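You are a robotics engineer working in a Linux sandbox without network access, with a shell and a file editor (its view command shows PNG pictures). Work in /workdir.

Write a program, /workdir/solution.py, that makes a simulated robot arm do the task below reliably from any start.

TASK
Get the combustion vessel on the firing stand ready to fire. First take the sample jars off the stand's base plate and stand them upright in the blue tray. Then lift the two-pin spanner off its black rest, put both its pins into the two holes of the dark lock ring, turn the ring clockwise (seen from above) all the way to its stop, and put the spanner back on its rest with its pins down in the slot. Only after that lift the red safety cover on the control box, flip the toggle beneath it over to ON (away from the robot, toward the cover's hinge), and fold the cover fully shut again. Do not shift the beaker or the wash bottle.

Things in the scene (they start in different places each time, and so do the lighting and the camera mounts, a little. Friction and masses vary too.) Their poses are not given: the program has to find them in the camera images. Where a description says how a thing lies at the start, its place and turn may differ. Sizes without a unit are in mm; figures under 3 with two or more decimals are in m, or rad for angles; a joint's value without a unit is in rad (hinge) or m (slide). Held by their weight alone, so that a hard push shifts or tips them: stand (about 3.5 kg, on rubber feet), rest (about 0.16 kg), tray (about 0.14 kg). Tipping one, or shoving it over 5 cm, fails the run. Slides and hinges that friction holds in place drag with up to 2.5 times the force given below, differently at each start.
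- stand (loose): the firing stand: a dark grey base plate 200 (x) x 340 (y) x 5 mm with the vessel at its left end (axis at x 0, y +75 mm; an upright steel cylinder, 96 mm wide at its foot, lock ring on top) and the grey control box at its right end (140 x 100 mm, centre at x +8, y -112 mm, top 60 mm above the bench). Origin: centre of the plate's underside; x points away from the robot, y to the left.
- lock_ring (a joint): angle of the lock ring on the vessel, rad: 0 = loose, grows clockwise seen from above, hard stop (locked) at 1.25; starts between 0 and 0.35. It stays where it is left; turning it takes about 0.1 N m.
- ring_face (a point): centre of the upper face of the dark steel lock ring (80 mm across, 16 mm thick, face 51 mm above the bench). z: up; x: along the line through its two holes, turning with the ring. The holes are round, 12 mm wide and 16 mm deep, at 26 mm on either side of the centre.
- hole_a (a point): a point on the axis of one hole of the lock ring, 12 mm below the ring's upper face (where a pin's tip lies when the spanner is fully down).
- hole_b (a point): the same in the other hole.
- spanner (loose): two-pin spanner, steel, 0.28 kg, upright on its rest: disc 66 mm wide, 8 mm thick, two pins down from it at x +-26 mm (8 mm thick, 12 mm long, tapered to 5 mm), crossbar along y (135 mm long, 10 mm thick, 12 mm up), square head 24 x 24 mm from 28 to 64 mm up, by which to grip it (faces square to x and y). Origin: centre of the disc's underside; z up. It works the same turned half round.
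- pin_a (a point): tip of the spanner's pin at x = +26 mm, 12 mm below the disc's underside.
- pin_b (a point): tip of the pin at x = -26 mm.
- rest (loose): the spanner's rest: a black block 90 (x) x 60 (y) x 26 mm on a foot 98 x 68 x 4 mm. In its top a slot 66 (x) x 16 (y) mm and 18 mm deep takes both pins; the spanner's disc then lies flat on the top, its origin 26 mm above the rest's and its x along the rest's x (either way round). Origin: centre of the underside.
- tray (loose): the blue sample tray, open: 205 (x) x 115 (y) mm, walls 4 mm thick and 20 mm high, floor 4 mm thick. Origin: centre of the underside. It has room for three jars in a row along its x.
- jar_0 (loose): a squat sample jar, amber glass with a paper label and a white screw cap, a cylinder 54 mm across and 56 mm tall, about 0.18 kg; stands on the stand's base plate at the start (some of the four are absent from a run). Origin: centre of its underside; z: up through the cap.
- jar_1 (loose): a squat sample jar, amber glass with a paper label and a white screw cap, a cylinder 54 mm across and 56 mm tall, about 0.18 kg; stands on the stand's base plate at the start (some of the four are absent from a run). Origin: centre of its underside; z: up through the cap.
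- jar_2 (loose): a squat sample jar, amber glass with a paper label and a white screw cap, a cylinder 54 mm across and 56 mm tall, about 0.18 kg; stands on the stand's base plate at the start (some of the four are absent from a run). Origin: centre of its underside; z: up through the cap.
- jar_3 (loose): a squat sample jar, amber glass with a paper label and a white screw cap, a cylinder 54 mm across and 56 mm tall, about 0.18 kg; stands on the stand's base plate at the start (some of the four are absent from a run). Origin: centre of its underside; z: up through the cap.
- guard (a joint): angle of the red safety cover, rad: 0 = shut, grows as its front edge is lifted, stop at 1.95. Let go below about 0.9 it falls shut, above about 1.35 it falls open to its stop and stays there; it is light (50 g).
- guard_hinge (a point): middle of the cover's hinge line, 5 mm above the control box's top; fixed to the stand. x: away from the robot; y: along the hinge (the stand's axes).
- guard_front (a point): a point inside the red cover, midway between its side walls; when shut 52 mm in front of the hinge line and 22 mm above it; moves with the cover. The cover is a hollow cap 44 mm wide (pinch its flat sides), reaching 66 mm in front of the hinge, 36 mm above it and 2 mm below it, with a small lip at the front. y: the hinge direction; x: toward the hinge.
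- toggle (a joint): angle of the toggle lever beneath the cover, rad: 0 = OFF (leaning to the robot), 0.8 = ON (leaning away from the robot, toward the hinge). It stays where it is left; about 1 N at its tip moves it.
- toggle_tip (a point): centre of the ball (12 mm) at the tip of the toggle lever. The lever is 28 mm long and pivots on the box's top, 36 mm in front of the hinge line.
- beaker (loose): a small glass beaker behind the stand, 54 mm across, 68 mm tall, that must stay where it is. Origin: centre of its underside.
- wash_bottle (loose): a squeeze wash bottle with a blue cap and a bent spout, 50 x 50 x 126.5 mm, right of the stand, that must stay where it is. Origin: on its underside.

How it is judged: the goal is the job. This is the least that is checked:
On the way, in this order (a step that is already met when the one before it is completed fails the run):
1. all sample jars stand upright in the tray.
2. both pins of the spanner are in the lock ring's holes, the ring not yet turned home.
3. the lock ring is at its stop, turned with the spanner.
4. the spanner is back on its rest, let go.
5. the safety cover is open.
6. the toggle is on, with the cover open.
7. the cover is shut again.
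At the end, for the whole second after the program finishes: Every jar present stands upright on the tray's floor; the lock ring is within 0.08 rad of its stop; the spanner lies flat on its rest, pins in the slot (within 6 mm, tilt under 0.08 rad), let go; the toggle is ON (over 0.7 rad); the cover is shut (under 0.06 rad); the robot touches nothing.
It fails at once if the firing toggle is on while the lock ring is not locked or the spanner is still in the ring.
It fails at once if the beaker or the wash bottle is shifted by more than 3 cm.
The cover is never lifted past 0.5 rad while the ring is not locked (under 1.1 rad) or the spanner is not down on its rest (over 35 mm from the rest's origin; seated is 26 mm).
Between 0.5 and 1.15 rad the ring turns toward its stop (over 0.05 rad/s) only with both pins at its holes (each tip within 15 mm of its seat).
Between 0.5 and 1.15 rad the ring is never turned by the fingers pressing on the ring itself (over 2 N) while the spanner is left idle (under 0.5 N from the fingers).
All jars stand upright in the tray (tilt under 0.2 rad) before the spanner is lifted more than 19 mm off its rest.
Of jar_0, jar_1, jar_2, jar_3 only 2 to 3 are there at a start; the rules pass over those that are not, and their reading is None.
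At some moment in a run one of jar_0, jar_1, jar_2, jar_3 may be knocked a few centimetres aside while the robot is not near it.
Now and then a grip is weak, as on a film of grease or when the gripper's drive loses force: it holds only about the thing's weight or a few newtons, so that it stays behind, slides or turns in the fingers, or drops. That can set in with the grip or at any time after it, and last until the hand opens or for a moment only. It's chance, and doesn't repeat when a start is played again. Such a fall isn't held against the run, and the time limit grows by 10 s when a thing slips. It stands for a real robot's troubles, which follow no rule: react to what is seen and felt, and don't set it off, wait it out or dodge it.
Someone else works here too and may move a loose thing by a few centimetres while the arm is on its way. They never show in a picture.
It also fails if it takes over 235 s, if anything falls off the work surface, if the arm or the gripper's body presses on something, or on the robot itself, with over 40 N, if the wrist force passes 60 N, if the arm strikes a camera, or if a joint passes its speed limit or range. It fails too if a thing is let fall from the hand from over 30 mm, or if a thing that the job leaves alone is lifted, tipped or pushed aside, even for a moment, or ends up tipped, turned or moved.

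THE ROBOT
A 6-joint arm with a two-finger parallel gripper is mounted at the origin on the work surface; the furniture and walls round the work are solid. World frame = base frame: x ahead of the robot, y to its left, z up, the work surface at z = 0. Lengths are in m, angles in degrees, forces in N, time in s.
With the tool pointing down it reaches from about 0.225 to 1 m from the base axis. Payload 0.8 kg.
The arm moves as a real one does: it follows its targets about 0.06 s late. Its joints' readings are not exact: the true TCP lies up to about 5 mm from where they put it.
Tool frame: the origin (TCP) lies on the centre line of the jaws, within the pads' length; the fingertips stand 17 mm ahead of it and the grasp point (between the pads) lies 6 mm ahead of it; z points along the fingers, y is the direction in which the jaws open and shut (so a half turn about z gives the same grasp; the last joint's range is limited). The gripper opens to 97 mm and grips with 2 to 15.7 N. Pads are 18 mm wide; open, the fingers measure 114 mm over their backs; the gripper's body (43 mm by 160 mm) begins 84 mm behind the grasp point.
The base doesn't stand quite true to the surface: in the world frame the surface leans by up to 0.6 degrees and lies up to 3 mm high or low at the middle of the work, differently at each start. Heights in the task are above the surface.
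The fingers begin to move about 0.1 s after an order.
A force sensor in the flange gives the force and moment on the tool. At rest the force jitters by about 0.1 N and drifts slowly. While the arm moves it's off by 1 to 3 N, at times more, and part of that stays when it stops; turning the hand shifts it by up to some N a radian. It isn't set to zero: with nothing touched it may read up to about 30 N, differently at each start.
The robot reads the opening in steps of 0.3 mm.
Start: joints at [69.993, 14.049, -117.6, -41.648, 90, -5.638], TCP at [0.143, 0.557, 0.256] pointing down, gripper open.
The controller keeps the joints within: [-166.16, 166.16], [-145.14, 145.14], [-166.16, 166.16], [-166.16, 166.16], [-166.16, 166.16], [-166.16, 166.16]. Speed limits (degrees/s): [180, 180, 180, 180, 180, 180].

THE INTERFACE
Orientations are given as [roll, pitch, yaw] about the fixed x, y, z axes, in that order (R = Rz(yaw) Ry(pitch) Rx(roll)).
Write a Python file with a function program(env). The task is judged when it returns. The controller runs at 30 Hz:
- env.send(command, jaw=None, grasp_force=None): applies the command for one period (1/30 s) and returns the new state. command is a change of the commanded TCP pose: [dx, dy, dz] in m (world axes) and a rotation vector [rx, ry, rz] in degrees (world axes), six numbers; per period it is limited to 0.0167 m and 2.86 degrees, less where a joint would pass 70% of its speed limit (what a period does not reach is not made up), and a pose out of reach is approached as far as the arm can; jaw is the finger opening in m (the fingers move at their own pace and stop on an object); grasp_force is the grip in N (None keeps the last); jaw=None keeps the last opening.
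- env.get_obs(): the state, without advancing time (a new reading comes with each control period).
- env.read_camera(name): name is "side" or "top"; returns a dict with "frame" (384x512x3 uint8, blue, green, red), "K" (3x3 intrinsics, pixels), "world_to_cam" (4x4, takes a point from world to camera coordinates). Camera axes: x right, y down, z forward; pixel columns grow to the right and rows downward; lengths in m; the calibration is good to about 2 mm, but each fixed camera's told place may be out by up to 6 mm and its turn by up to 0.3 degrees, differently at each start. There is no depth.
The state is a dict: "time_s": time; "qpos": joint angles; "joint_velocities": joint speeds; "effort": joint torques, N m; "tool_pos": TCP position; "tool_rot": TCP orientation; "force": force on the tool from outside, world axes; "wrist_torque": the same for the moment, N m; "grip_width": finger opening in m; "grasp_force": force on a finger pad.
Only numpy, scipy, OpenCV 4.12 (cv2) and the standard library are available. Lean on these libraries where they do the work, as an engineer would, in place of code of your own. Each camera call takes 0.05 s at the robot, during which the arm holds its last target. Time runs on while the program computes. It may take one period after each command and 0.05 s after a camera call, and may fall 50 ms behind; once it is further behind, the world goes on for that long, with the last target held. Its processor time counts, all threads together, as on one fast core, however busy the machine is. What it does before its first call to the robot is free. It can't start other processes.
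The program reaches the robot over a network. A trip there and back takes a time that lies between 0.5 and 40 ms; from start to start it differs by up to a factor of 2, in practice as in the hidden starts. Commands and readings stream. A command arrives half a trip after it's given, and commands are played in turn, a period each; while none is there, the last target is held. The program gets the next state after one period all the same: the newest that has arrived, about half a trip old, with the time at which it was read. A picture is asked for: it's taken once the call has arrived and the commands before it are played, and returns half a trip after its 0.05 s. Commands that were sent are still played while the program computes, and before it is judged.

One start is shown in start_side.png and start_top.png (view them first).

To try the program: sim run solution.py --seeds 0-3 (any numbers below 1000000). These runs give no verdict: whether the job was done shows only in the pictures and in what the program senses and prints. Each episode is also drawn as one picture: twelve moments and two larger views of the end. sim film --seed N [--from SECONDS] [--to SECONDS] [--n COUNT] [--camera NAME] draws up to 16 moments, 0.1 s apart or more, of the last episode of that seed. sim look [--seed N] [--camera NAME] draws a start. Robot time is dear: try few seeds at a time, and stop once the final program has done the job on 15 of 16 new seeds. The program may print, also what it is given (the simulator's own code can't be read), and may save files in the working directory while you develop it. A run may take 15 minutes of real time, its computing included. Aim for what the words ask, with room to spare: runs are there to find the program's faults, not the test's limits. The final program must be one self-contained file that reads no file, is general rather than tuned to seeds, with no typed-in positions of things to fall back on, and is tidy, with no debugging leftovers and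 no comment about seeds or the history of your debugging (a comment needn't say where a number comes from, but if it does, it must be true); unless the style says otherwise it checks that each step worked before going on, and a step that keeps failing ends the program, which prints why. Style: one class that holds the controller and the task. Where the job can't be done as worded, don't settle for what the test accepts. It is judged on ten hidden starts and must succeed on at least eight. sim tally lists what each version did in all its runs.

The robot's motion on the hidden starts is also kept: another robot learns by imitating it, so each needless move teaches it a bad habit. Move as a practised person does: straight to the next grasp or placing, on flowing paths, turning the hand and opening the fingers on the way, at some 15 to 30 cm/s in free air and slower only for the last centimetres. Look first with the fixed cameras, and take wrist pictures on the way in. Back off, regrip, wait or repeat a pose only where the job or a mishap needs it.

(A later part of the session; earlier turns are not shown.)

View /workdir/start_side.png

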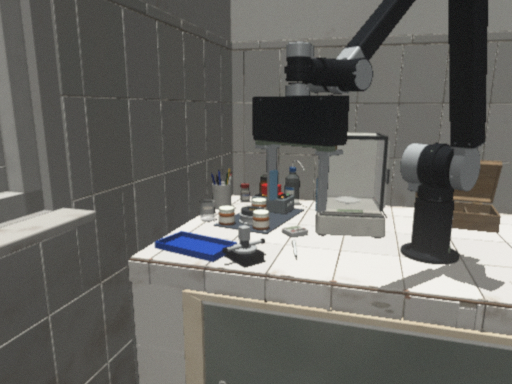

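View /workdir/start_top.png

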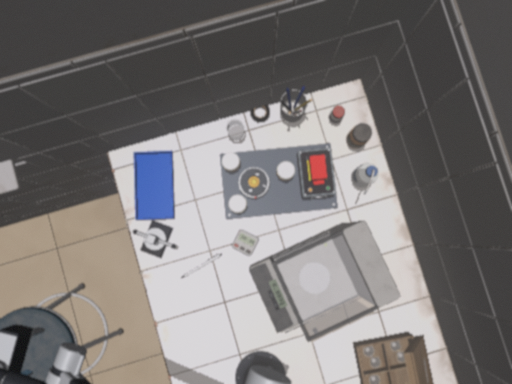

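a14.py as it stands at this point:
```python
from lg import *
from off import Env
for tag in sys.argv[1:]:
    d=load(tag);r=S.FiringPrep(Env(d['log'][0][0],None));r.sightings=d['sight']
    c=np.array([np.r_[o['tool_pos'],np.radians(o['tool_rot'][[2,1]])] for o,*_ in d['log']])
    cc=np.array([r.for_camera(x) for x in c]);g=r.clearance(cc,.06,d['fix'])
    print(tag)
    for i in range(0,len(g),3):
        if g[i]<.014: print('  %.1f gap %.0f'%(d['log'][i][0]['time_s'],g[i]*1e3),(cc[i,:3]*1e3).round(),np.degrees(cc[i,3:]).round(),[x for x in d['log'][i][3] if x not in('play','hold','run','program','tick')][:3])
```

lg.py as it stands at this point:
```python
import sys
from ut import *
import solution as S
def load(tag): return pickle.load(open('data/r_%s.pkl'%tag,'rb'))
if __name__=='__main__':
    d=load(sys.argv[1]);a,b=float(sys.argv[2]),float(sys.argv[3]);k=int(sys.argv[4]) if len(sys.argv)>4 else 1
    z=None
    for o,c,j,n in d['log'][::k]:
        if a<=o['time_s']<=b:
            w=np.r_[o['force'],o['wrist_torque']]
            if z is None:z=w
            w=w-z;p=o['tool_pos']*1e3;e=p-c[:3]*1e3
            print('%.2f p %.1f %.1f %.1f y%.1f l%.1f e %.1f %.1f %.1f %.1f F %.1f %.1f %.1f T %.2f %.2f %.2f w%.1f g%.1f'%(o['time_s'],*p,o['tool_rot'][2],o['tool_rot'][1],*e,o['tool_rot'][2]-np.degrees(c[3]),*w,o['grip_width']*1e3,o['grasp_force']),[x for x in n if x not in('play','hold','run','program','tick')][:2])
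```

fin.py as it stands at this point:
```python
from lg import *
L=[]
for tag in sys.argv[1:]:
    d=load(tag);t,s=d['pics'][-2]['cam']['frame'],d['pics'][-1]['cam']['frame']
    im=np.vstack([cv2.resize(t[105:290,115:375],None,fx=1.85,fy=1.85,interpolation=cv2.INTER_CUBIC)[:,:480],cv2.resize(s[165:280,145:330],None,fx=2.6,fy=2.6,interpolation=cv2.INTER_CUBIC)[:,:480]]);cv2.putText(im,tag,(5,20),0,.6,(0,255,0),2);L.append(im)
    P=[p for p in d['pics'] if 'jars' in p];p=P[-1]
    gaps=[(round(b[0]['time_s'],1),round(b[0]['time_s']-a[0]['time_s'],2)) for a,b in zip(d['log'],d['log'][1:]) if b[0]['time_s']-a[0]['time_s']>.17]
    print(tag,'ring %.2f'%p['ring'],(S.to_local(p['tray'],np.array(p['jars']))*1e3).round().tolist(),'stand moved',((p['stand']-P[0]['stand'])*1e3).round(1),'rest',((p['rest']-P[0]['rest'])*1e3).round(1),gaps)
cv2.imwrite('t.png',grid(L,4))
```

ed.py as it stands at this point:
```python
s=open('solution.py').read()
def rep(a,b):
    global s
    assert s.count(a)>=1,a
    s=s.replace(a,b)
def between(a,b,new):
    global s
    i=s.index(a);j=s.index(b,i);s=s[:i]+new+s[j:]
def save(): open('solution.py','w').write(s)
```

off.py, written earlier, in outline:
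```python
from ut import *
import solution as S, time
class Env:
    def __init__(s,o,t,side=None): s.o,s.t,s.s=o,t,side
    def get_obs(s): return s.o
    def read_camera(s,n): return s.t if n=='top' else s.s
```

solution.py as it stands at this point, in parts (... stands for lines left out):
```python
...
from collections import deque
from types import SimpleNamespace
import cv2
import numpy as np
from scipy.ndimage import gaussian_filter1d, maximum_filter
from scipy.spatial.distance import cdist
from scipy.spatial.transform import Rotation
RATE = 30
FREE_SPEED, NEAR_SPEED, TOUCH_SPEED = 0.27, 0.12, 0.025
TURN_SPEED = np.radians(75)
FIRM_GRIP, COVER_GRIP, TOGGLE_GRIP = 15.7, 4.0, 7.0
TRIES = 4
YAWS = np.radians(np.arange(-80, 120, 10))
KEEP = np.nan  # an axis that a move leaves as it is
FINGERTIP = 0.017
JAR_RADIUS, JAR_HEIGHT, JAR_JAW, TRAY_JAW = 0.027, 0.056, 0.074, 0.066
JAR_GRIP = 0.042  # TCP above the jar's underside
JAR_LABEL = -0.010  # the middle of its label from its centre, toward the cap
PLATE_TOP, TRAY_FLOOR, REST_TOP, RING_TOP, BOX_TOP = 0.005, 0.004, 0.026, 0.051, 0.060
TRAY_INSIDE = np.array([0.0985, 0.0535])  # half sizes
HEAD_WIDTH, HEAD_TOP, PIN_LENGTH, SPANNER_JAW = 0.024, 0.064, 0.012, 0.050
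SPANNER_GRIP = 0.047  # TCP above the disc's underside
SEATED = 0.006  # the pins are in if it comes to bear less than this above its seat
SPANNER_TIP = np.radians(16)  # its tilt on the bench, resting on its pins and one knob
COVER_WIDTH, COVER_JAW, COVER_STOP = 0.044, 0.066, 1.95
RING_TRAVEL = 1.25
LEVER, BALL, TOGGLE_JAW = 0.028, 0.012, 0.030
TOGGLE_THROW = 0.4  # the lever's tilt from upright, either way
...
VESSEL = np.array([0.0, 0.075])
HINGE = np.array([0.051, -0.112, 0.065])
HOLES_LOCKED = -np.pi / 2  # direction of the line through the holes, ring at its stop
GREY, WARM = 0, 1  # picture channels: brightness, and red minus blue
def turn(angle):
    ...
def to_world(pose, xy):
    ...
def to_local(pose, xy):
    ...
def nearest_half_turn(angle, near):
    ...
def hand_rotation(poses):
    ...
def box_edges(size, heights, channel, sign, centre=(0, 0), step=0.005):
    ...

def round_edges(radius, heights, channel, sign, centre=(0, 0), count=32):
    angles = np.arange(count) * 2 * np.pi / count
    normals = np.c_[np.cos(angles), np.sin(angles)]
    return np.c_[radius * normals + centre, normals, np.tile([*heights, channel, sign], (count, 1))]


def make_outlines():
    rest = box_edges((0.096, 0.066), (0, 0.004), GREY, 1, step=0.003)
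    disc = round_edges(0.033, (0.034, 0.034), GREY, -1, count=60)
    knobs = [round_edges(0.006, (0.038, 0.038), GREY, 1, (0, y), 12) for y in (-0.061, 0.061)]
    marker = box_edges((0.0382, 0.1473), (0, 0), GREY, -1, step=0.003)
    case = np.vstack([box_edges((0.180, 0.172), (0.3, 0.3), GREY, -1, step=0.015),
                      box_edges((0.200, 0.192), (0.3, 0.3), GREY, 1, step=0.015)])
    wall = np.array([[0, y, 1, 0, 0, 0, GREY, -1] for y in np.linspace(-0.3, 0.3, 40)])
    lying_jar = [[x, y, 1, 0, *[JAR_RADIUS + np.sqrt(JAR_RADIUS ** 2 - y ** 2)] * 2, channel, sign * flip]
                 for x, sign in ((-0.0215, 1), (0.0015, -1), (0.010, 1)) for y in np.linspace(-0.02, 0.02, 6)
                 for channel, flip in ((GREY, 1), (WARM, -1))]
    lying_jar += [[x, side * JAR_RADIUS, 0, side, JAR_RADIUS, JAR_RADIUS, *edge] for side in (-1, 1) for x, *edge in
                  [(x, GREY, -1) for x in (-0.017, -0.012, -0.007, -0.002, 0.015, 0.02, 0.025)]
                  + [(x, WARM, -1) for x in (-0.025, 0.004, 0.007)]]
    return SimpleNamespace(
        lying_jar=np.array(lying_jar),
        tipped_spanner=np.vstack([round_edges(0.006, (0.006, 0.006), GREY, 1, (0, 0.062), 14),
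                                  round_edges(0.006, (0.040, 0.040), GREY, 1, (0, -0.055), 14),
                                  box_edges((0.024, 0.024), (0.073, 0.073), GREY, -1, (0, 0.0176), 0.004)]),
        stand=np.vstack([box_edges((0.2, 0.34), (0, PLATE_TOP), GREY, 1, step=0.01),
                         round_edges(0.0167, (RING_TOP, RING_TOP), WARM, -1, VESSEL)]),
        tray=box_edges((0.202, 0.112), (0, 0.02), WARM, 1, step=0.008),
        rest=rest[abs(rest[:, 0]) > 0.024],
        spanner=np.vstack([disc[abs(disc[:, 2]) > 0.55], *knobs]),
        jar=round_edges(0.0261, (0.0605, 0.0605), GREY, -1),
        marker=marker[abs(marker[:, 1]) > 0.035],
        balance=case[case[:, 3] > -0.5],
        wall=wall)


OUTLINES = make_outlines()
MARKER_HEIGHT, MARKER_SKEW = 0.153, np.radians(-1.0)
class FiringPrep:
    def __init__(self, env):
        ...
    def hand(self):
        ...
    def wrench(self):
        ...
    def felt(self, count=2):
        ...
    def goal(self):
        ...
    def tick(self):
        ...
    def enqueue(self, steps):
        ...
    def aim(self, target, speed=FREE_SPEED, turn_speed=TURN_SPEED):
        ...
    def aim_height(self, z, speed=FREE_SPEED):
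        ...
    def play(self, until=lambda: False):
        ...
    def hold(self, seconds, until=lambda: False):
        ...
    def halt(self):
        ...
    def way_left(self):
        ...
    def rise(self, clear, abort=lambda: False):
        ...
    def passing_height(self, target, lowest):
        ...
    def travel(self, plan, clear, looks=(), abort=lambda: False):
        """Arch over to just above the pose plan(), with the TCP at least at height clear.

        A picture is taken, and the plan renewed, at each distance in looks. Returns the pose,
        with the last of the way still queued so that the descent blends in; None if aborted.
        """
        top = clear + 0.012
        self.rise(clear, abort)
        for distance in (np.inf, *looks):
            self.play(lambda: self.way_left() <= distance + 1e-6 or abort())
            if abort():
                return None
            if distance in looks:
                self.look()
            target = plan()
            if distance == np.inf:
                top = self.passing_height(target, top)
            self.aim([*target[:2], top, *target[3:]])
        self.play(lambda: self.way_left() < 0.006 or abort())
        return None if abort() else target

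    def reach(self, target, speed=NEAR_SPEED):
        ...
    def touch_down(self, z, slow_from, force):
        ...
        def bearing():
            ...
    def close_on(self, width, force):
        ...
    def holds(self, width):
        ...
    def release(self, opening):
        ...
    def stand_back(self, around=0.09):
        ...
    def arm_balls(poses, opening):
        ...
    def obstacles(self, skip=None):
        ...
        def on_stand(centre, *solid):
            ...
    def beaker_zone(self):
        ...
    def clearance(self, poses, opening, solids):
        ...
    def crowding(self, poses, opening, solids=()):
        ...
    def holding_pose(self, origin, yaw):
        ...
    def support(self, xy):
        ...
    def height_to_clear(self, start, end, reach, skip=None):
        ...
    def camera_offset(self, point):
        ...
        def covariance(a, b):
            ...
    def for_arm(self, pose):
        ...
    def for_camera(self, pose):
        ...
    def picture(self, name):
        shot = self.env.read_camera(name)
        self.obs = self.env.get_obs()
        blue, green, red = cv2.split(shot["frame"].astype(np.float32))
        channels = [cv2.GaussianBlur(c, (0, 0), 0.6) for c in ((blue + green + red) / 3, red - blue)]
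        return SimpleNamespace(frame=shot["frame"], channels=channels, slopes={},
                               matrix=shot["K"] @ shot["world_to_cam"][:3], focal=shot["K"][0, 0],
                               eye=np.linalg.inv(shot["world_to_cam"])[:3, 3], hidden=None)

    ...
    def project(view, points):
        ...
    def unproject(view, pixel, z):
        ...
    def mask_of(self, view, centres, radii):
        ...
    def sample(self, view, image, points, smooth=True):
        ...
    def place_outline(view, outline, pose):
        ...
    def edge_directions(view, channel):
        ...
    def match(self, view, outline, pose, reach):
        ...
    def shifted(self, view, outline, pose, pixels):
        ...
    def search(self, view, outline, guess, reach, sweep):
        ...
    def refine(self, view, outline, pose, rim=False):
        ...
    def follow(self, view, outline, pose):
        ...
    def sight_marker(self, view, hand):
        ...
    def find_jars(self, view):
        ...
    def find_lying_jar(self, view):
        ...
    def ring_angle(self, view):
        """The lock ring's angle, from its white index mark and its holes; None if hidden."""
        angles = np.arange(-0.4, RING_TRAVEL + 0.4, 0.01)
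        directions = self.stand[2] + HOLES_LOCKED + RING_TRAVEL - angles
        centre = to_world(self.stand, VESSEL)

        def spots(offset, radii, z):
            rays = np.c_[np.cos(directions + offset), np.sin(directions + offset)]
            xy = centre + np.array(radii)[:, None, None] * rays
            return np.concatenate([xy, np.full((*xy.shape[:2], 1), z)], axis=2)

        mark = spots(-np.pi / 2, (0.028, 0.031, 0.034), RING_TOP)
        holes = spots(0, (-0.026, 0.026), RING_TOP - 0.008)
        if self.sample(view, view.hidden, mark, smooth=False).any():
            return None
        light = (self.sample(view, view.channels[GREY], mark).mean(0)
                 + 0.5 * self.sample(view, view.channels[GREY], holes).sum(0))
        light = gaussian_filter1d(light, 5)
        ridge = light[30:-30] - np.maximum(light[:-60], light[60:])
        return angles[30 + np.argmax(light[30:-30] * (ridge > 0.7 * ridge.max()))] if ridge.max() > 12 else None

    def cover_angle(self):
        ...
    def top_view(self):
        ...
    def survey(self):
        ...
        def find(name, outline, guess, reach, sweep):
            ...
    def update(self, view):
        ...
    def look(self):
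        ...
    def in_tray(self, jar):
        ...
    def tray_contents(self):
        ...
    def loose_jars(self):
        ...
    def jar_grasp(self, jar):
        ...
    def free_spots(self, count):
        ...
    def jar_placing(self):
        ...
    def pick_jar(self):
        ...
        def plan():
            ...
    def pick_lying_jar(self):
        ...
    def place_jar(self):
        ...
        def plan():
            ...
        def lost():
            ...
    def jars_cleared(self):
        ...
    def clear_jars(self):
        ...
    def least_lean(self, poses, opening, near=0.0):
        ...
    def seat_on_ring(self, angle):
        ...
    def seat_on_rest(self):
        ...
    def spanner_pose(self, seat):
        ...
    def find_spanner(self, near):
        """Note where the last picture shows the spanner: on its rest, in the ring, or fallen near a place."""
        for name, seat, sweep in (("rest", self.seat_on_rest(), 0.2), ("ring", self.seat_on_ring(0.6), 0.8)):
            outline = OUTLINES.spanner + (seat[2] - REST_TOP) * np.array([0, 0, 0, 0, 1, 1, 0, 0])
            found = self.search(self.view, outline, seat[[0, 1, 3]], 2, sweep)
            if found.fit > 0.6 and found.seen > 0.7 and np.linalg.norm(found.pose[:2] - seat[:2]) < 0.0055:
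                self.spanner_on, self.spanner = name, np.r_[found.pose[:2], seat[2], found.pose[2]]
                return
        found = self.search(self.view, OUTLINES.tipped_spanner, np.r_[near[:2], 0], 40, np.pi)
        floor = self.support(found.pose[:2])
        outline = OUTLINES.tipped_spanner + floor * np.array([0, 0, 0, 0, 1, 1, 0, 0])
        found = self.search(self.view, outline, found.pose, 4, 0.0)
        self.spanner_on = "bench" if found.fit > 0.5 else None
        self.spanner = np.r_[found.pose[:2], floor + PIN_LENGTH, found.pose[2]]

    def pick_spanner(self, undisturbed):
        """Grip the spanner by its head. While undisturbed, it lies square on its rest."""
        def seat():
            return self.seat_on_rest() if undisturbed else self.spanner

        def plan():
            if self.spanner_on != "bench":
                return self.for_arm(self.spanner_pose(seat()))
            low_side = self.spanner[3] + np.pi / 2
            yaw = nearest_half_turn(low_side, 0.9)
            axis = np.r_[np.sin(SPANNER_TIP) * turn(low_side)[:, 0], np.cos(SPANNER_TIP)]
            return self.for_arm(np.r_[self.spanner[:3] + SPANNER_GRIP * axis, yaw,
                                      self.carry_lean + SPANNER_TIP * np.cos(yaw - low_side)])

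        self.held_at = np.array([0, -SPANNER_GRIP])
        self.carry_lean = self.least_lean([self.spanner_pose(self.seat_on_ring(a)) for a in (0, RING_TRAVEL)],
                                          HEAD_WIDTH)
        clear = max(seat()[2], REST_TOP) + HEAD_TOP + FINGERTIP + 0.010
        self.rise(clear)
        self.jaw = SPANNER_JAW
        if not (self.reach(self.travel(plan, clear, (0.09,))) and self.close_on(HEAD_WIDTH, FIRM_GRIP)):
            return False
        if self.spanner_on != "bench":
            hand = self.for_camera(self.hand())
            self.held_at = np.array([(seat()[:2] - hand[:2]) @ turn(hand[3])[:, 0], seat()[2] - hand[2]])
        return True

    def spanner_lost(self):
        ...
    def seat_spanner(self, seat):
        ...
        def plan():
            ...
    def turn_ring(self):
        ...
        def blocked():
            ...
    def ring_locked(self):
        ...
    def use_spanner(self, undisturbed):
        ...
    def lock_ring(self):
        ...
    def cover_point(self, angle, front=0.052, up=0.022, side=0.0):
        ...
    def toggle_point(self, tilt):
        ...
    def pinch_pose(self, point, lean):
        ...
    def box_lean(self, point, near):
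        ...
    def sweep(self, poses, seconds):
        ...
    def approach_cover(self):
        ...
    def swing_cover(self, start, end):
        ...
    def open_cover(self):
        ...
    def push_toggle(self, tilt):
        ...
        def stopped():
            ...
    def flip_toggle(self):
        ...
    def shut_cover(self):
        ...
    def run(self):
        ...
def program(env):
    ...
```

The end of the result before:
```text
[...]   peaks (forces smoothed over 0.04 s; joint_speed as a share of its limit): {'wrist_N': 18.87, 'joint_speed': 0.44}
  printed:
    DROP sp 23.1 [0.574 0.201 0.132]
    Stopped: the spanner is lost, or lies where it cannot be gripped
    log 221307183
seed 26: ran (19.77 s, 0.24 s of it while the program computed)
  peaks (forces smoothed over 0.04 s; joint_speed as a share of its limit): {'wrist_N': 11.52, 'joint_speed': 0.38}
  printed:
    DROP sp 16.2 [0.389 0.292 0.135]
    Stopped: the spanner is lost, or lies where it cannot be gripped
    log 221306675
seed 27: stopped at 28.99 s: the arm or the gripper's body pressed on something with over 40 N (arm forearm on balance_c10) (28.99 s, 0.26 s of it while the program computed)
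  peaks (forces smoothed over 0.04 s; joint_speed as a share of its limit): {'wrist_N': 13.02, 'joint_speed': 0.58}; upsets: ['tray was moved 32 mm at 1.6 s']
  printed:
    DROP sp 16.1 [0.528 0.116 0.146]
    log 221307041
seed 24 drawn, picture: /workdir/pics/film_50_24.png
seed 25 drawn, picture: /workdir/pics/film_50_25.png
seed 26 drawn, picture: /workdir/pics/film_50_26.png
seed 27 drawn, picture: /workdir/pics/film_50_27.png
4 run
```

```bash
cd /workdir && python3 a14.py 221307041 221307109; python3 lg.py 221307041 16 29 9; python3 fin.py 221307109 221307183 221306675
```

View /workdir/pics/film_50_27.png

View /workdir/t.png

```text
221307041
  28.8 gap 13 [490. 163. 129.] [ 70. -16.] ['travel', 'pick_spanner', 'use_spanner']
  28.9 gap -6 [498. 139. 127.] [ 76. -16.] ['travel', 'pick_spanner', 'use_spanner']
  29.0 gap -16 [503. 126. 125.] [ 80. -16.] ['reach', 'pick_spanner', 'use_spanner']
221307109
16.25 p 568.8 78.7 146.8 y63.9 l-0.2 e -12.3 12.9 3.0 3.0 F 0.0 0.0 0.0 T 0.00 0.00 0.00 w27.3 g0.0 ['travel', 'seat_spanner']
16.55 p 587.7 62.0 148.3 y57.9 l-0.3 e 2.4 -1.0 1.2 -0.1 F -0.6 -0.1 0.3 T -0.03 0.01 0.00 w29.1 g0.0 ['release', 'lock_ring']
16.85 p 582.5 73.6 160.9 y57.7 l-0.2 e 8.1 -12.2 0.9 -0.2 F 1.7 -0.9 0.2 T -0.08 -0.07 0.00 w49.8 g0.0 ['stand_back', 'lock_ring']
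17.15 p 545.2 141.8 161.9 y57.9 l-0.1 e 8.6 -13.4 1.9 -0.0 F -0.6 0.1 -0.9 T -0.02 0.03 -0.01 w50.2 g0.0 ['stand_back', 'lock_ring']
17.45 p 506.9 212.0 161.9 y57.9 l-0.2 e 8.5 -13.1 1.9 -0.0 F -0.8 -0.4 1.7 T -0.03 -0.00 0.00 w50.2 g0.0 ['stand_back', 'lock_ring']
17.75 p 472.4 274.8 161.9 y58.1 l-0.2 e 2.8 -3.2 1.9 0.1 F -1.3 0.6 0.1 T 0.02 0.04 -0.00 w50.2 g0.0 ['stand_back', 'lock_ring']
18.18 p 468.6 280.9 161.9 y58.0 l-0.2 e -0.9 2.7 2.3 0.5 F -0.6 -0.7 0.6 T -0.04 0.01 0.00 w50.2 g0.0 ['travel', 'pick_spanner']
18.48 p 488.2 246.9 157.0 y46.6 l-4.9 e -6.5 15.8 8.4 4.3 F -0.7 0.6 1.6 T -0.03 0.03 -0.01 w50.2 g0.0 ['travel', 'pick_spanner']
18.83 p 521.7 184.1 141.9 y26.4 l-12.5 e -6.1 14.8 7.9 4.1 F -2.4 -0.8 -0.1 T -0.09 0.09 -0.03 w50.2 g0.0 ['travel', 'pick_spanner']
19.13 p 539.8 149.8 129.2 y15.6 l-16.5 e 0.6 1.7 10.1 0.2 F -2.2 -1.0 1.7 T -0.09 0.12 -0.06 w50.2 g0.0 ['reach', 'pick_spanner']
19.43 p 539.6 149.7 93.2 y15.6 l-16.3 e 0.4 1.6 10.1 0.1 F -3.0 -0.2 0.9 T -0.10 0.13 -0.07 w50.2 g0.0 ['reach', 'pick_spanner']
19.73 p 536.1 149.1 58.2 y15.5 l-15.8 e -3.1 1.0 1.0 0.1 F -2.6 -0.8 -0.2 T -0.09 0.13 -0.06 w50.2 g0.0 ['reach', 'pick_spanner']
20.09 p 538.4 148.6 57.3 y15.5 l-16.0 e -0.9 0.5 0.1 0.0 F -2.5 -1.2 0.5 T -0.09 0.12 -0.06 w19.4 g0.0 ['close_on', 'pick_spanner']
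20.39 p 539.1 148.4 57.6 y15.4 l-16.1 e -0.1 0.3 0.4 -0.0 F -2.8 -0.9 0.1 T -0.09 0.13 -0.06 w0.3 g0.0 ['close_on', 'pick_spanner']
20.69 p 539.3 148.5 57.7 y15.4 l-16.1 e 0.1 0.0 0.0 -0.0 F -2.5 -1.0 0.3 T -0.09 0.13 -0.05 w0.3 g0.0 ['release', 'lock_ring']
20.99 p 539.2 148.4 60.3 y15.4 l-15.8 e -0.2 -0.0 -9.9 -0.0 F -3.0 -1.6 -0.4 T -0.09 0.15 -0.06 w32.2 g0.0 ['stand_back', 'lock_ring']
21.29 p 540.9 148.7 127.2 y15.4 l-16.1 e 1.5 0.2 -14.0 -0.0 F -4.0 -2.0 1.4 T -0.08 0.13 -0.06 w49.8 g0.0 ['stand_back', 'lock_ring']
21.59 p 531.5 171.0 164.1 y14.9 l-16.6 e 13.3 -16.4 4.1 -0.5 F -2.2 -2.3 2.2 T -0.11 0.07 -0.09 w50.2 g0.0 ['stand_back', 'lock_ring']
21.89 p 492.8 242.3 161.8 y15.1 l-16.3 e 12.7 -15.2 1.8 -0.4 F -2.2 -1.0 -0.2 T -0.10 0.11 -0.07 w50.2 g0.0 ['stand_back', 'lock_ring']
22.19 p 451.0 311.0 160.6 y15.1 l-16.1 e 9.1 -16.5 0.6 -0.4 F -2.7 -0.6 0.2 T -0.10 0.13 -0.06 w50.2 g0.0 ['stand_back', 'lock_ring']
22.49 p 423.1 364.5 164.7 y15.3 l-16.5 e 2.3 -1.8 4.7 -0.2 F -3.6 -0.3 0.4 T -0.06 0.12 -0.06 w50.2 g0.0 ['stand_back', 'lock_ring']
22.86 p 421.8 365.6 161.0 y15.5 l-16.1 e -2.7 6.1 1.9 -0.0 F -2.8 -0.4 0.8 T -0.05 0.15 -0.04 w50.2 g0.0 ['travel', 'pick_spanner']
23.16 p 453.0 315.3 155.2 y15.7 l-16.5 e -6.0 19.0 5.2 0.3 F -0.9 -0.8 0.1 T -0.08 0.11 -0.05 w50.2 g0.0 ['travel', 'pick_spanner']
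23.46 p 492.0 244.3 145.0 y15.5 l-16.4 e -5.2 18.1 4.9 0.2 F -1.0 0.3 1.9 T -0.07 0.11 -0.05 w50.2 g0.0 ['travel', 'pick_spanner']
23.82 p 524.6 173.3 131.7 y15.4 l-15.8 e -8.9 13.6 1.1 0.2 F -1.7 0.6 0.1 T -0.10 0.11 -0.06 w50.2 g0.0 ['travel', 'pick_spanner']
24.12 p 540.0 149.6 120.6 y15.3 l-16.3 e 0.2 1.2 9.6 0.1 F -2.1 -1.1 1.3 T -0.08 0.11 -0.05 w50.2 g0.0 ['reach', 'pick_spanner']
24.42 p 539.6 149.5 82.9 y15.3 l-16.1 e -0.1 1.2 7.8 0.1 F -2.7 -0.1 1.2 T -0.08 0.11 -0.07 w50.2 g0.0 ['reach', 'pick_spanner']
24.72 p 538.4 149.3 55.7 y15.3 l-15.8 e -1.4 1.0 -1.5 0.0 F -2.1 -1.4 0.3 T -0.08 0.12 -0.06 w50.2 g0.0 ['close_on', 'pick_spanner']
25.07 p 539.2 148.8 56.1 y15.2 l-15.9 e -0.5 0.4 -1.1 -0.0 F -2.4 -0.5 1.2 T -0.07 0.10 -0.05 w9.7 g0.0 ['close_on', 'pick_spanner']
25.38 p 539.5 148.6 56.9 y15.2 l-16.0 e -0.2 0.3 -0.3 -0.0 F -2.5 -0.7 0.8 T -0.07 0.11 -0.06 w0.3 g0.0 ['close_on', 'pick_spanner']
25.68 p 540.1 148.7 58.5 y15.2 l-16.2 e 0.3 0.1 0.9 -0.0 F -2.7 -1.5 0.4 T -0.09 0.11 -0.06 w1.4 g0.0 ['release', 'lock_ring']
25.98 p 541.1 148.9 71.5 y15.2 l-16.0 e 1.0 0.1 -13.0 -0.0 F -1.4 -2.2 -0.9 T -0.09 0.15 -0.06 w42.2 g0.0 ['stand_back', 'lock_ring']
26.27 p 540.8 148.8 144.5 y15.2 l-16.3 e 1.6 -1.4 -8.1 -0.0 F -2.5 -0.6 -0.3 T -0.09 0.13 -0.06 w49.8 g0.0 ['stand_back', 'lock_ring']
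26.57 p 523.9 187.2 163.9 y14.9 l-16.5 e 13.5 -16.0 3.9 -0.4 F -2.0 -1.0 1.7 T -0.09 0.13 -0.06 w50.2 g0.0 ['stand_back', 'lock_ring']
26.88 p 485.1 258.9 163.2 y15.0 l-16.5 e 13.0 -14.3 3.2 -0.3 F -2.0 -1.9 -0.1 T -0.11 0.11 -0.07 w50.2 g0.0 ['stand_back', 'lock_ring']
27.18 p 443.0 327.3 162.6 y15.0 l-16.3 e 9.0 -15.4 2.6 -0.2 F -3.3 -1.9 -0.1 T -0.10 0.13 -0.07 w50.2 g0.0 ['stand_back', 'lock_ring']
27.48 p 422.2 366.6 164.7 y15.2 l-16.5 e 1.3 0.0 4.7 -0.1 F -2.1 -0.9 0.4 T -0.08 0.12 -0.06 w50.2 g0.0 ['stand_back', 'lock_ring']
27.90 p 425.1 363.5 162.4 y18.0 l-16.5 e -2.1 15.5 4.8 -2.2 F -1.5 1.2 0.9 T -0.01 0.11 -0.02 w50.2 g0.0 ['travel', 'pick_spanner']
28.20 p 448.7 295.0 153.0 y36.4 l-16.3 e -3.7 20.9 4.7 -3.6 F -1.4 -0.4 -1.3 T -0.08 0.09 0.01 w50.2 g0.0 ['travel', 'pick_spanner']
28.57 p 477.3 209.1 138.9 y57.9 l-16.0 e -0.8 10.5 0.3 -2.4 F 0.0 0.2 0.3 T -0.06 0.01 0.02 w50.2 g0.0 ['travel', 'pick_spanner']
28.87 p 495.6 143.8 126.8 y75.9 l-15.7 e -5.8 13.4 -3.2 -2.7 F -0.6 0.9 0.2 T -0.07 0.00 0.06 w50.2 g0.0 ['travel', 'pick_spanner']
221307109 ring 1.25 [[-42.0, -29.0], [32.0, 3.0]] stand moved [-0.  -0.5  1.1] rest [ 0.3  0.  -4.3] []
221307183 ring -0.05 [[6.0, 8.0], [-58.0, -9.0], [66.0, -9.0]] stand moved [-0.3  0.4  2.9] rest [ 0.3  0.  -3.9] []
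221306675 ring 0.28 [[31.0, -3.0], [-49.0, -4.0]] stand moved [-0.   0.   1.1] rest [ -0.1   0.6 -12.7] []
```

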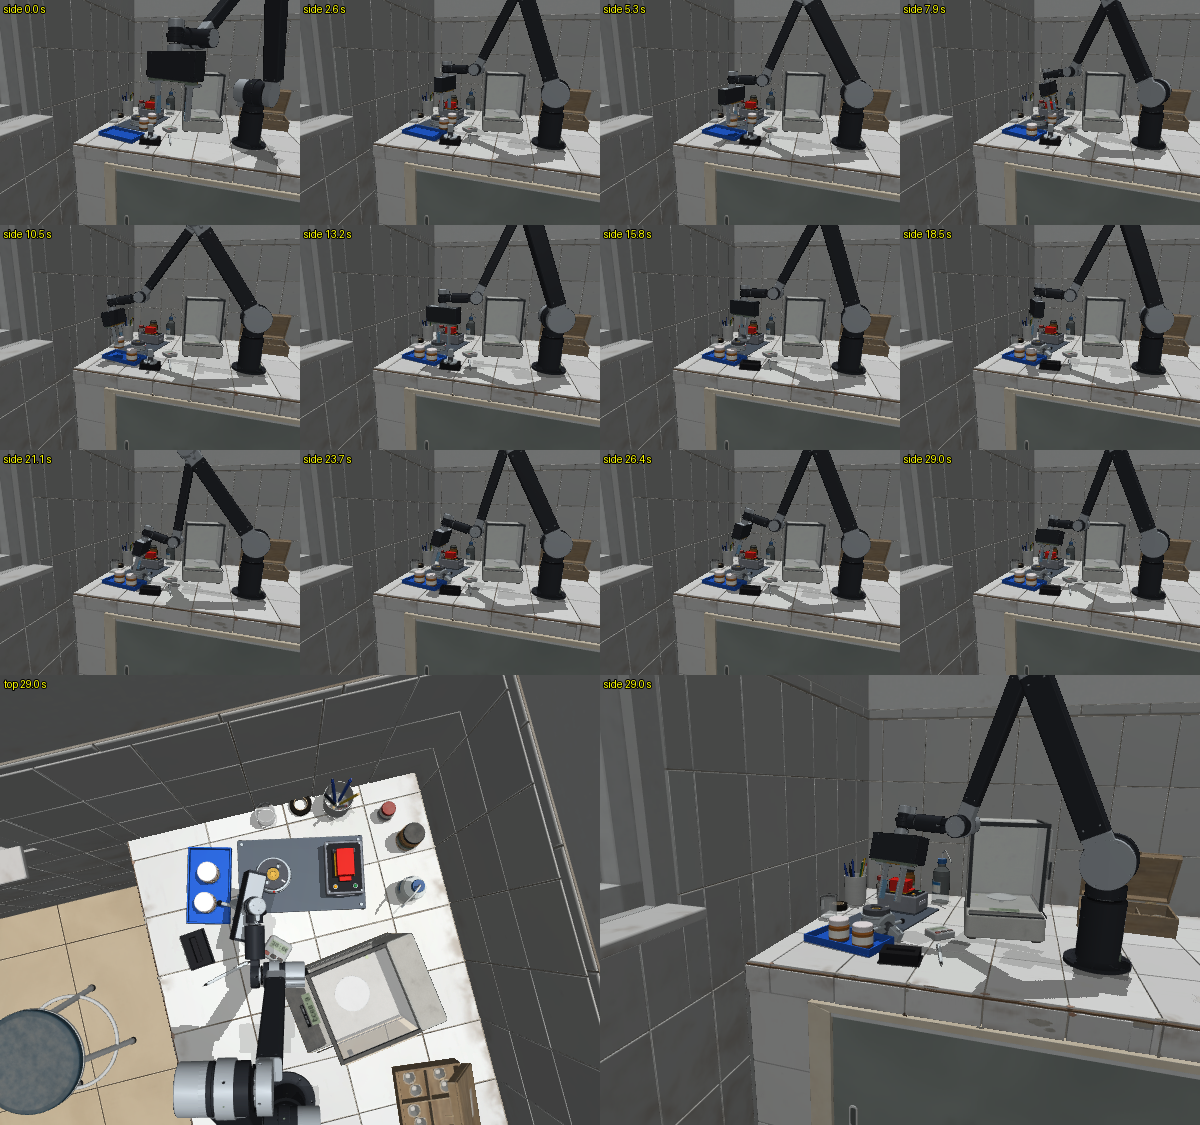

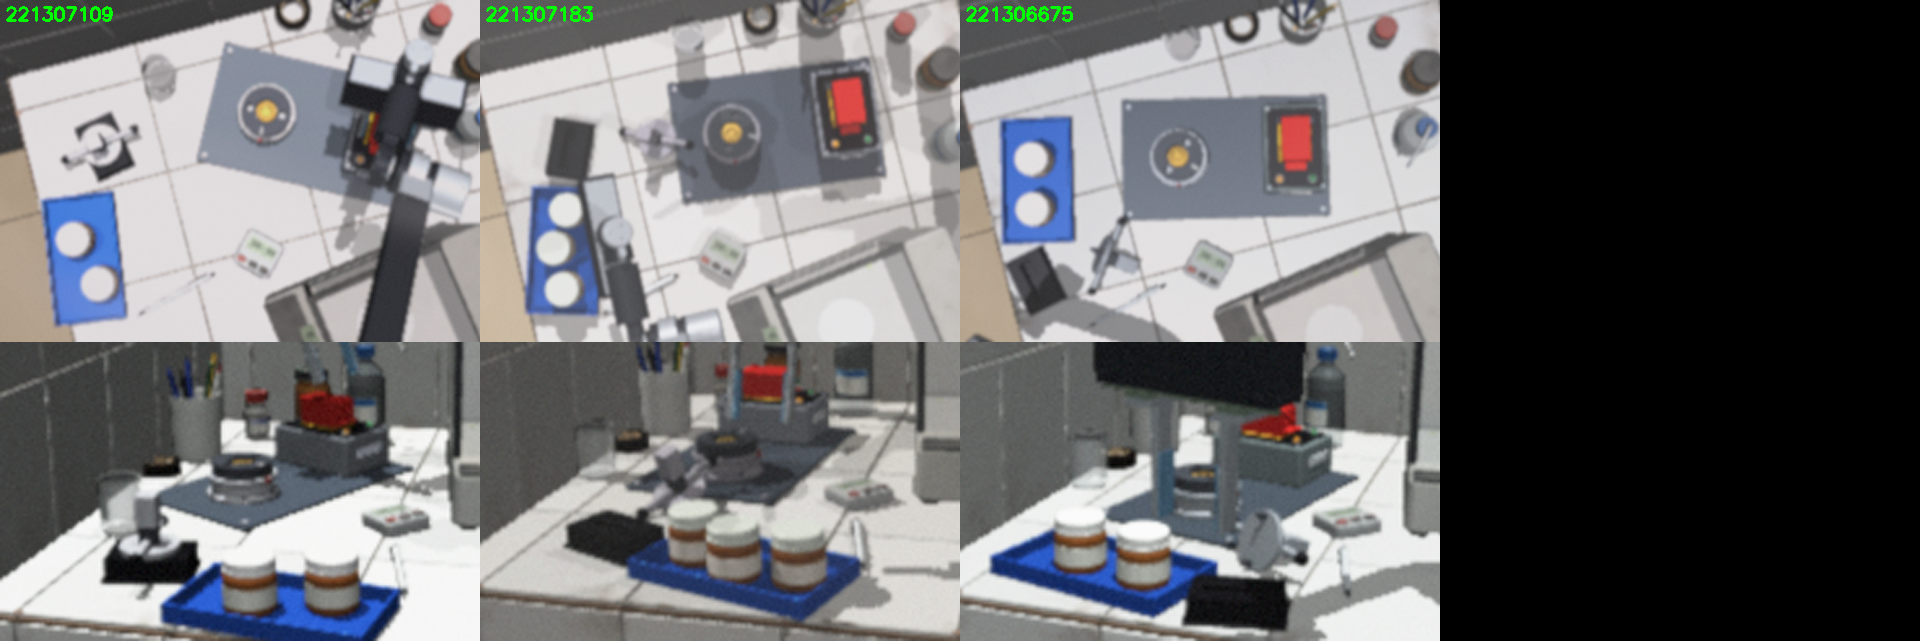

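```bash
cd /workdir && sim tally | tail -40; grep -o "upsets: .*" runs.txt | tr ',' '\n' | sed 's/[0-9.]\+//g' | sort | uniq -c; cat > a16.py <<'E'
from lg import *
import glob
for f in sorted(glob.glob('data/r_*.pkl')):
    d=pickle.load(open(f,'rb'));out=[];k=0
    for o,c,j,n in d['log']:
        k=k+1 if j==0 else 0
        if k>22 and o['grip_width']>.005 and (o['grasp_force']<13 and ('place_jar' in n or 'seat_spanner' in n or 'turn_ring' in n) or o['grasp_force']<2.5): out.append((round(o['time_s'],1),round(o['grasp_force'],1)))
    print(f,out[:6],len(out))
E
python3 a16.py
```

```text
version 1, grab.py: 2 runs, on seeds 0-1; peak wrist force 0 N, highest fall 0 mm, largest shift of a thing to be left alone 0 mm
version 2, grab.py: 14 runs, on seeds 2-15; peak wrist force 0 N, highest fall 0 mm, largest shift of a thing to be left alone 0 mm
version 3, explore.py: 1 runs, on seeds 0; peak wrist force 1 N, highest fall 0 mm, largest shift of a thing to be left alone 0 mm
version 4, dev.py: 1 runs, on seeds 0; peak wrist force 24 N, highest fall 0 mm, largest shift of a thing to be left alone 0 mm
version 5, dev.py: 4 runs, on seeds 0-3; peak wrist force 19 N, highest fall 0 mm, largest shift of a thing to be left alone 0 mm
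version 6, dev.py: 8 runs, on seeds 4-11; peak wrist force 20 N, highest fall 0 mm, largest shift of a thing to be left alone 0 mm
version 7, dev.py: 4 runs, on seeds 20-23; peak wrist force 29 N, highest fall 38 mm, largest shift of a thing to be left alone 0 mm
version 8, dev.py: 4 runs, on seeds 24-27; peak wrist force 19 N, highest fall 53 mm, largest shift of a thing to be left alone 0 mm
version 9, dev.py: 4 runs, on seeds 12-15; peak wrist force 18 N, highest fall 0 mm, largest shift of a thing to be left alone 0 mm
version 10, dev.py: 4 runs, on seeds 20-23; peak wrist force 28 N, highest fall 38 mm, largest shift of a thing to be left alone 0 mm
version 11, dev.py: 4 runs, on seeds 24-27; peak wrist force 19 N, highest fall 54 mm, largest shift of a thing to be left alone 0 mm
The program as it stands hasn't run.
      5  'jar_ knocked at  s']
      9 upsets: ['jar_ knocked at  s']
      5 upsets: ['tray was moved  mm at  s'
      8 upsets: ['tray was moved  mm at  s']
data/r_219102433.pkl [] 0
data/r_219556909.pkl [] 0
data/r_219557297.pkl [] 0
data/r_219557541.pkl [] 0
data/r_219557936.pkl [] 0
data/r_219822403.pkl [] 0
data/r_219822436.pkl [] 0
data/r_219822581.pkl [] 0
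data/r_219823107.pkl [] 0
data/r_219907028.pkl [] 0
data/r_219923866.pkl [] 0
data/r_219925862.pkl [] 0
data/r_219925942.pkl [] 0
data/r_220236289.pkl [] 0
data/r_220236490.pkl [] 0
data/r_220236524.pkl [] 0
data/r_220236839.pkl [(16.1, 10.1), (16.1, 9.5)] 2
data/r_220349544.pkl [] 0
data/r_220349647.pkl [] 0
data/r_220349757.pkl [] 0
data/r_220350219.pkl [] 0
data/r_220808175.pkl [] 0
data/r_220808344.pkl [] 0
data/r_220808348.pkl [] 0
data/r_220808793.pkl [] 0
data/r_221050811.pkl [] 0
data/r_221050885.pkl [] 0
data/r_221050902.pkl [] 0
data/r_221050904.pkl [] 0
data/r_221306675.pkl [] 0
data/r_221307041.pkl [] 0
data/r_221307109.pkl [] 0
data/r_221307183.pkl [] 0
```

```bash
cd /workdir && cat > a17.py <<'E'
from lg import *
import glob
for f in sorted(glob.glob('data/r_22*.pkl')):
    d=pickle.load(open(f,'rb'));a=[];
    for p in d['pics']:
        if p.get('ring') is not None and (not a or a[-1]!=round(p['ring'],2)): a.append(round(p['ring'],2))
    print(f,[float(x) for x in a])
E
python3 a17.py; python3 lg.py 221307183 23 32 15
```

```text
data/r_220236289.pkl [0.2, 0.19, 0.2]
data/r_220236490.pkl [0.23, 0.24, 0.23, 0.24, 0.23, 0.24, 0.23]
data/r_220236524.pkl [0.16, 0.15, 0.16]
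data/r_220236839.pkl [0.15, 0.17, 0.13, 0.15]
data/r_220349544.pkl [0.28, 0.27, 0.28]
data/r_220349647.pkl [0.19]
data/r_220349757.pkl [-0.05, -0.04, -0.05, -0.06]
data/r_220350219.pkl [0.32, 0.31, 0.32]
data/r_220808175.pkl [0.01, 1.26, 1.27]
data/r_220808344.pkl [0.23, 0.21, 0.23, 0.21, 0.23, 1.26]
data/r_220808348.pkl [0.15, 0.14, 0.15, 0.14, 0.15, 0.14, 0.15, 0.14, 1.25, 1.26, 1.25, 1.26]
data/r_220808793.pkl [0.12, 0.11, 0.12, 1.25, 1.26]
data/r_221050811.pkl [0.16, 0.15, 0.16, 1.26, 1.27, 1.26]
data/r_221050885.pkl [0.15, 0.14, 0.15, 1.25, 1.27, 1.24, 1.26]
data/r_221050902.pkl [0.2, 1.24]
data/r_221050904.pkl [0.23, 0.24, 0.23, 0.24, 0.23, 0.24, 0.23, 0.24, 0.23, 0.24, 0.23]
data/r_221306675.pkl [0.28, 0.27, 0.28]
data/r_221307041.pkl [0.32, 0.31, 0.32]
data/r_221307109.pkl [0.19, 0.18, 0.19, 0.18, 0.19, 1.24, 1.25]
data/r_221307183.pkl [-0.05, -0.04, -0.05, -0.06, -0.05]
23.13 p 575.6 183.7 132.4 y82.8 l-0.1 e -0.1 16.5 1.3 -0.1 F 0.0 0.0 0.0 T 0.00 0.00 0.00 w23.9 g15.7 ['travel', 'seat_spanner']
23.70 p 581.3 128.2 134.1 y82.9 l-0.1 e 1.3 -1.0 -4.2 -0.2 F -0.8 0.3 3.0 T 0.04 -0.03 -0.01 w45.0 g0.0 ['stand_back', 'lock_ring']
24.20 p 509.4 193.5 162.7 y83.0 l-0.2 e 14.8 -10.7 2.7 -0.1 F -1.9 -1.7 2.2 T 0.04 0.00 -0.03 w50.2 g0.0 ['stand_back', 'lock_ring']
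24.70 p 409.4 282.2 162.7 y83.0 l-0.2 e 14.4 -9.6 2.7 -0.1 F -0.3 -0.1 2.6 T 0.05 0.01 -0.01 w50.2 g0.0 ['stand_back', 'lock_ring']
25.26 p 375.0 310.5 162.9 y83.1 l-0.2 e -2.1 4.0 -2.6 -0.2 F -0.5 0.6 2.7 T 0.07 0.04 -0.00 w50.2 g0.0 ['travel', 'pick_spanner']
25.76 p 434.4 224.2 169.0 y89.7 l-4.9 e -13.1 14.6 3.0 -0.7 F -1.1 1.3 1.7 T -0.02 0.00 -0.00 w50.2 g0.0 ['travel', 'pick_spanner']
26.26 p 511.9 117.8 169.0 y97.4 l-10.8 e -13.8 15.5 3.0 -0.7 F -1.0 1.9 2.8 T -0.07 -0.02 -0.01 w50.2 g0.0 ['travel', 'pick_spanner']
26.82 p 580.1 27.0 168.8 y103.8 l-15.8 e -2.8 3.2 5.8 -0.0 F -1.5 0.3 3.6 T -0.17 -0.06 -0.03 w50.2 g0.0 ['reach', 'pick_spanner']
27.32 p 583.4 24.3 114.1 y103.8 l-16.1 e 0.4 0.6 4.8 0.0 F 0.1 -0.5 3.3 T -0.13 -0.04 -0.03 w50.2 g0.0 ['reach', 'pick_spanner']
27.88 p 582.7 24.1 107.2 y103.8 l-16.2 e -0.3 0.5 -1.0 -0.1 F -0.5 -0.1 3.2 T -0.12 -0.03 -0.04 w2.4 g0.0 ['close_on', 'pick_spanner']
28.38 p 583.0 24.2 108.7 y103.8 l-16.1 e 0.1 -0.0 0.5 -0.0 F -1.1 -0.2 3.1 T -0.12 -0.05 -0.03 w0.3 g0.0 ['release', 'lock_ring']
28.88 p 578.9 25.7 158.4 y103.7 l-16.1 e 4.2 -8.4 -1.4 -0.2 F -2.7 -0.3 2.6 T -0.15 0.01 -0.02 w49.8 g0.0 ['stand_back', 'lock_ring']
29.38 p 503.5 118.8 161.5 y103.6 l-16.1 e 12.1 -14.3 1.5 -0.2 F 0.1 0.1 3.2 T -0.12 -0.03 -0.04 w50.2 g0.0 ['stand_back', 'lock_ring']
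29.88 p 422.9 214.9 161.3 y103.8 l-16.1 e 4.9 -5.2 1.3 -0.1 F -0.7 -0.1 3.0 T -0.08 0.01 -0.02 w50.2 g0.0 ['stand_back', 'lock_ring']
```

```bash
cd /workdir && cat > a18.py <<'E'
from lg import *
L=[]
for tag in sys.argv[1:]:
    d=load(tag);p=d['pics'][-2] if tag!='220808175' else d['pics'][0];q=[x for x in d['pics'] if 'stand' in x][0];st=q['stand'];c=S.to_world(st,S.VESSEL)
    im=rect(p['cam'],np.r_[c,.051],st[2],.06,.06,.00025);h=im.shape[0]//2
    cv2.line(im,(h,0),(h,2*h),(0,255,0));cv2.line(im,(0,h),(2*h,h),(0,255,0))
    for a in (q['ring'],):
        for o,rr in ((0,.026),(np.pi,.026),(-np.pi/2,.038)):
            t=S.HOLES_LOCKED+1.25-a+o;cv2.circle(im,(int(h-np.sin(t)*rr/.00025),int(h-np.cos(t)*rr/.00025)),3,(0,0,255),-1)
    L.append(cv2.convertScaleAbs(im,alpha=1.5))
cv2.imwrite('t.png',np.hstack(L))
E
grep -n "def rect" -A8 ut.py; python3 a18.py 221307183 220808175 221306675
```

View /workdir/t.png

```text
4:def rect(c,org,yaw,hx,hy,res=.00033):
5-    P=c['K']@c['world_to_cam'][:3]
6-    ex=np.array([np.cos(yaw),np.sin(yaw),0]);ey=np.array([-np.sin(yaw),np.cos(yaw),0])
7-    A=np.zeros((4,3));A[:3,0]=-ey*res;A[:3,1]=-ex*res;A[:3,2]=np.array(org)+hx*ex+hy*ey;A[3,2]=1
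8-    return cv2.warpPerspective(c['frame'],P@A,(int(2*hy/res),int(2*hx/res)),flags=cv2.INTER_CUBIC|cv2.WARP_INVERSE_MAP)
9-def grid(L,n):
10-    L=L+[L[0]*0]*(-len(L)%n)
11-    return np.vstack([np.hstack(L[i:i+n]) for i in range(0,len(L),n)])
12-def cross(im):
```

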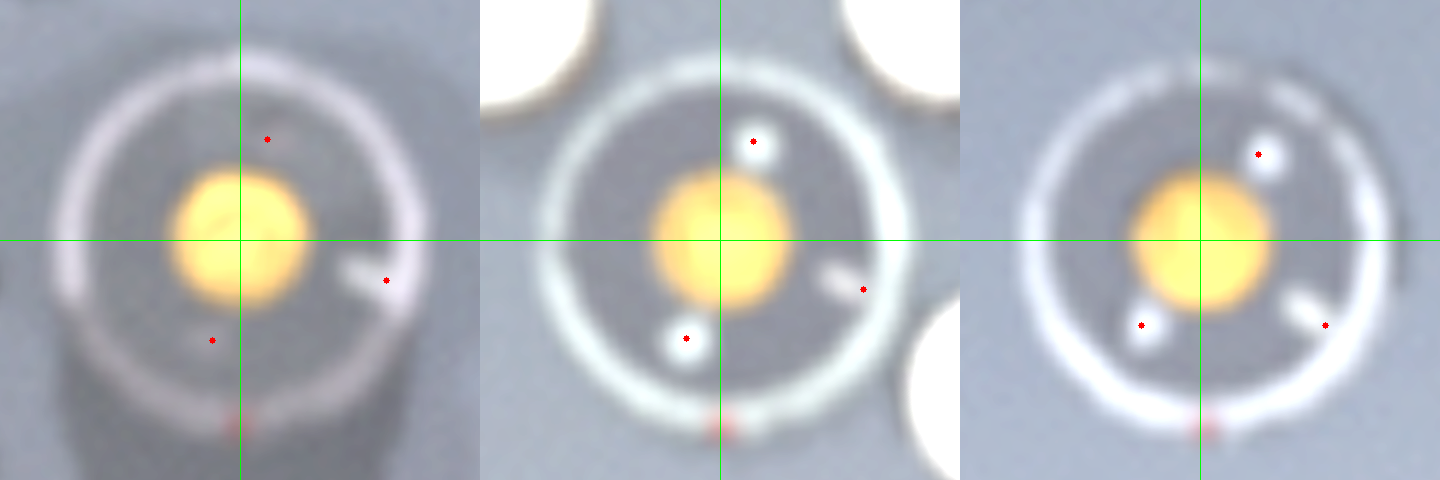

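```bash
cd /workdir && cat > e2.py <<'E'
from ed import *
rep('''        centre = to_world(self.stand, VESSEL)

        def spots''','''        centre = to_world(self.stand, VESSEL)
        boss = self.refine(view, OUTLINES.boss, np.r_[centre, 0])
        if boss.firm and boss.seen * boss.fit > 0.8:
            centre = boss.pose[:2]

        def spots''')
rep('''    return SimpleNamespace(
        lying_jar''','''    boss = round_edges(0.0167, (RING_TOP, RING_TOP), WARM, -1)  # the brass disc inside the lock ring
    return SimpleNamespace(
        boss=boss,
        lying_jar''')
rep('''        stand=np.vstack([box_edges((0.2, 0.34), (0, PLATE_TOP), GREY, 1, step=0.01),
                         round_edges(0.0167, (RING_TOP, RING_TOP), WARM, -1, VESSEL)]),''',
'''        stand=np.vstack([box_edges((0.2, 0.34), (0, PLATE_TOP), GREY, 1, step=0.01), moved(boss, VESSEL)]),''')
rep('''def make_outlines():''','''def moved(outline, xy=(0, 0), up=0.0):
    return outline + (*xy, 0, 0, up, up, 0, 0)


def make_outlines():''')
rep('OUTLINES.spanner + (seat[2] - REST_TOP) * np.array([0, 0, 0, 0, 1, 1, 0, 0])','moved(OUTLINES.spanner, up=seat[2] - REST_TOP)')
rep('''        outline = OUTLINES.tipped_spanner + floor * np.array([0, 0, 0, 0, 1, 1, 0, 0])
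        found = self.search(self.view, outline, found.pose, 4, 0.0)
        self.spanner_on = "bench" if found.fit > 0.5 else None
''','''        found = self.search(self.view, moved(OUTLINES.tipped_spanner, up=floor), found.pose, 4, 0.0)
        self.spanner_on = "bench" if found.fit > 0.57 and floor < RING_TOP else None
''')
between('''            low_side = self.spanner[3] + np.pi / 2''','''        self.held_at = np.array([0, -SPANNER_GRIP])''','''            low_side = self.spanner[3] + np.pi / 2
            axis = np.r_[np.sin(SPANNER_TIP) * turn(low_side)[:, 0], np.cos(SPANNER_TIP)]
            grasp = np.r_[self.spanner[:3] + SPANNER_GRIP * axis, nearest_half_turn(low_side, 0.9), 0]
            grasp[4] = self.least_lean([grasp], SPANNER_JAW)
            self.carry_lean = grasp[4] - SPANNER_TIP * np.cos(grasp[3] - low_side)
            return self.for_arm(grasp)

''')
rep('''            if distance == np.inf:
''','''            if self.clearance(self.for_camera(target), JAR_JAW, self.fixtures) < -0.005:
                raise RuntimeError("there is no room for the arm where the hand must go")
            if distance == np.inf:
''')
save()
E
python3 e2.py; cat > a19.py <<'E'
from lg import *
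from off import Env
import glob
for f in sorted(glob.glob('data/r_22*.pkl')):
    d=pickle.load(open(f,'rb'));a=[];o=[]
    for p in d['pics']:
        if p.get('ring') is None: continue
        r=S.FiringPrep(Env(p['obs'],p['cam']));r.sightings=list(d['sight']);r.stand=p['stand'];v=r.top_view()
        x=r.ring_angle(v)
        c=S.to_world(r.stand,S.VESSEL);b=r.refine(v,S.OUTLINES.boss,np.r_[c,0])
        if b.firm and b.seen*b.fit>.8:o.append((b.pose[:2]-c)*1e3)
        if x is not None and (not a or a[-1]!=round(x,2)): a.append(float(round(x,2)))
    print(f[7:16],a,np.mean(o,0).round(1),np.std(o,0).round(1))
E
python3 a19.py
```

```text
220236289 [0.21, 0.2, 0.21, 0.2, 0.21, 0.2] [ 0.1 -0.1] [0.1 0.1]
220236490 [0.23, 0.22, 0.23, 0.22, 0.23, 0.22, 0.23] [-0.4  0.1] [0.1 0.1]
220236524 [0.16, 0.15, 0.16, 0.15, 0.16] [-0.1  0. ] [0.1 0.1]
220236839 [0.13, 0.12, 0.13, 0.17, 0.1, 0.13] [-0.8  0. ] [0.2 0.2]
220349544 [0.28, 0.27, 0.28] [-0.6 -0.4] [0.1 0.1]
220349647 [0.19, 0.18, 0.19] [-0.5 -0.6] [0.1 0.1]
220349757 [-0.04, -0.03, -0.04, -0.03, -0.04, -0.03] [0.6 0. ] [0.2 0.3]
220350219 [0.31] [-0.5  0. ] [0.2 0.1]
220808175 [0.01, 1.27] [-0.3 -0.1] [0.1 0.2]
220808344 [0.21, 1.26, 1.27] [-0.9 -0.3] [0.3 0.2]
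220808348 [0.14, 0.15, 0.14, 0.15, 0.14, 0.15, 1.26] [-0.1 -0.5] [0.1 0.2]
220808793 [0.11, 0.12, 0.11, 0.12, 1.26] [-0.4 -0.3] [0.1 0.3]
221050811 [0.16, 0.15, 0.16, 1.26] [-0.1  0. ] [0.1 0.2]
221050885 [0.13, 0.14, 0.13, 1.25, 1.26, 1.25, 1.27] [-0.7  0. ] [0.2 0.3]
221050902 [0.21, 0.2, 0.21, 0.2, 0.21, 0.2, 1.25, 1.24, 1.25] [ 0.2 -0.2] [0.1 0.1]
221050904 [0.23, 0.22, 0.23, 0.22, 0.23, 0.22, 0.23, 0.22, 0.23, 0.22, 0.23] [-0.4  0.1] [0.2 0.1]
221306675 [0.28, 0.27, 0.28, 0.27, 0.28] [-0.5 -0.4] [0.1 0.1]
221307041 [0.31] [-0.5  0.1] [0.1 0.1]
221307109 [0.19, 0.18, 0.19, 0.18, 0.19, 0.18, 0.19, 1.26] [-0.5 -0.6] [0.1 0.1]
221307183 [-0.04, -0.03, -0.02, -0.03] [ 0.7 -0.1] [0.2 0.2]
```

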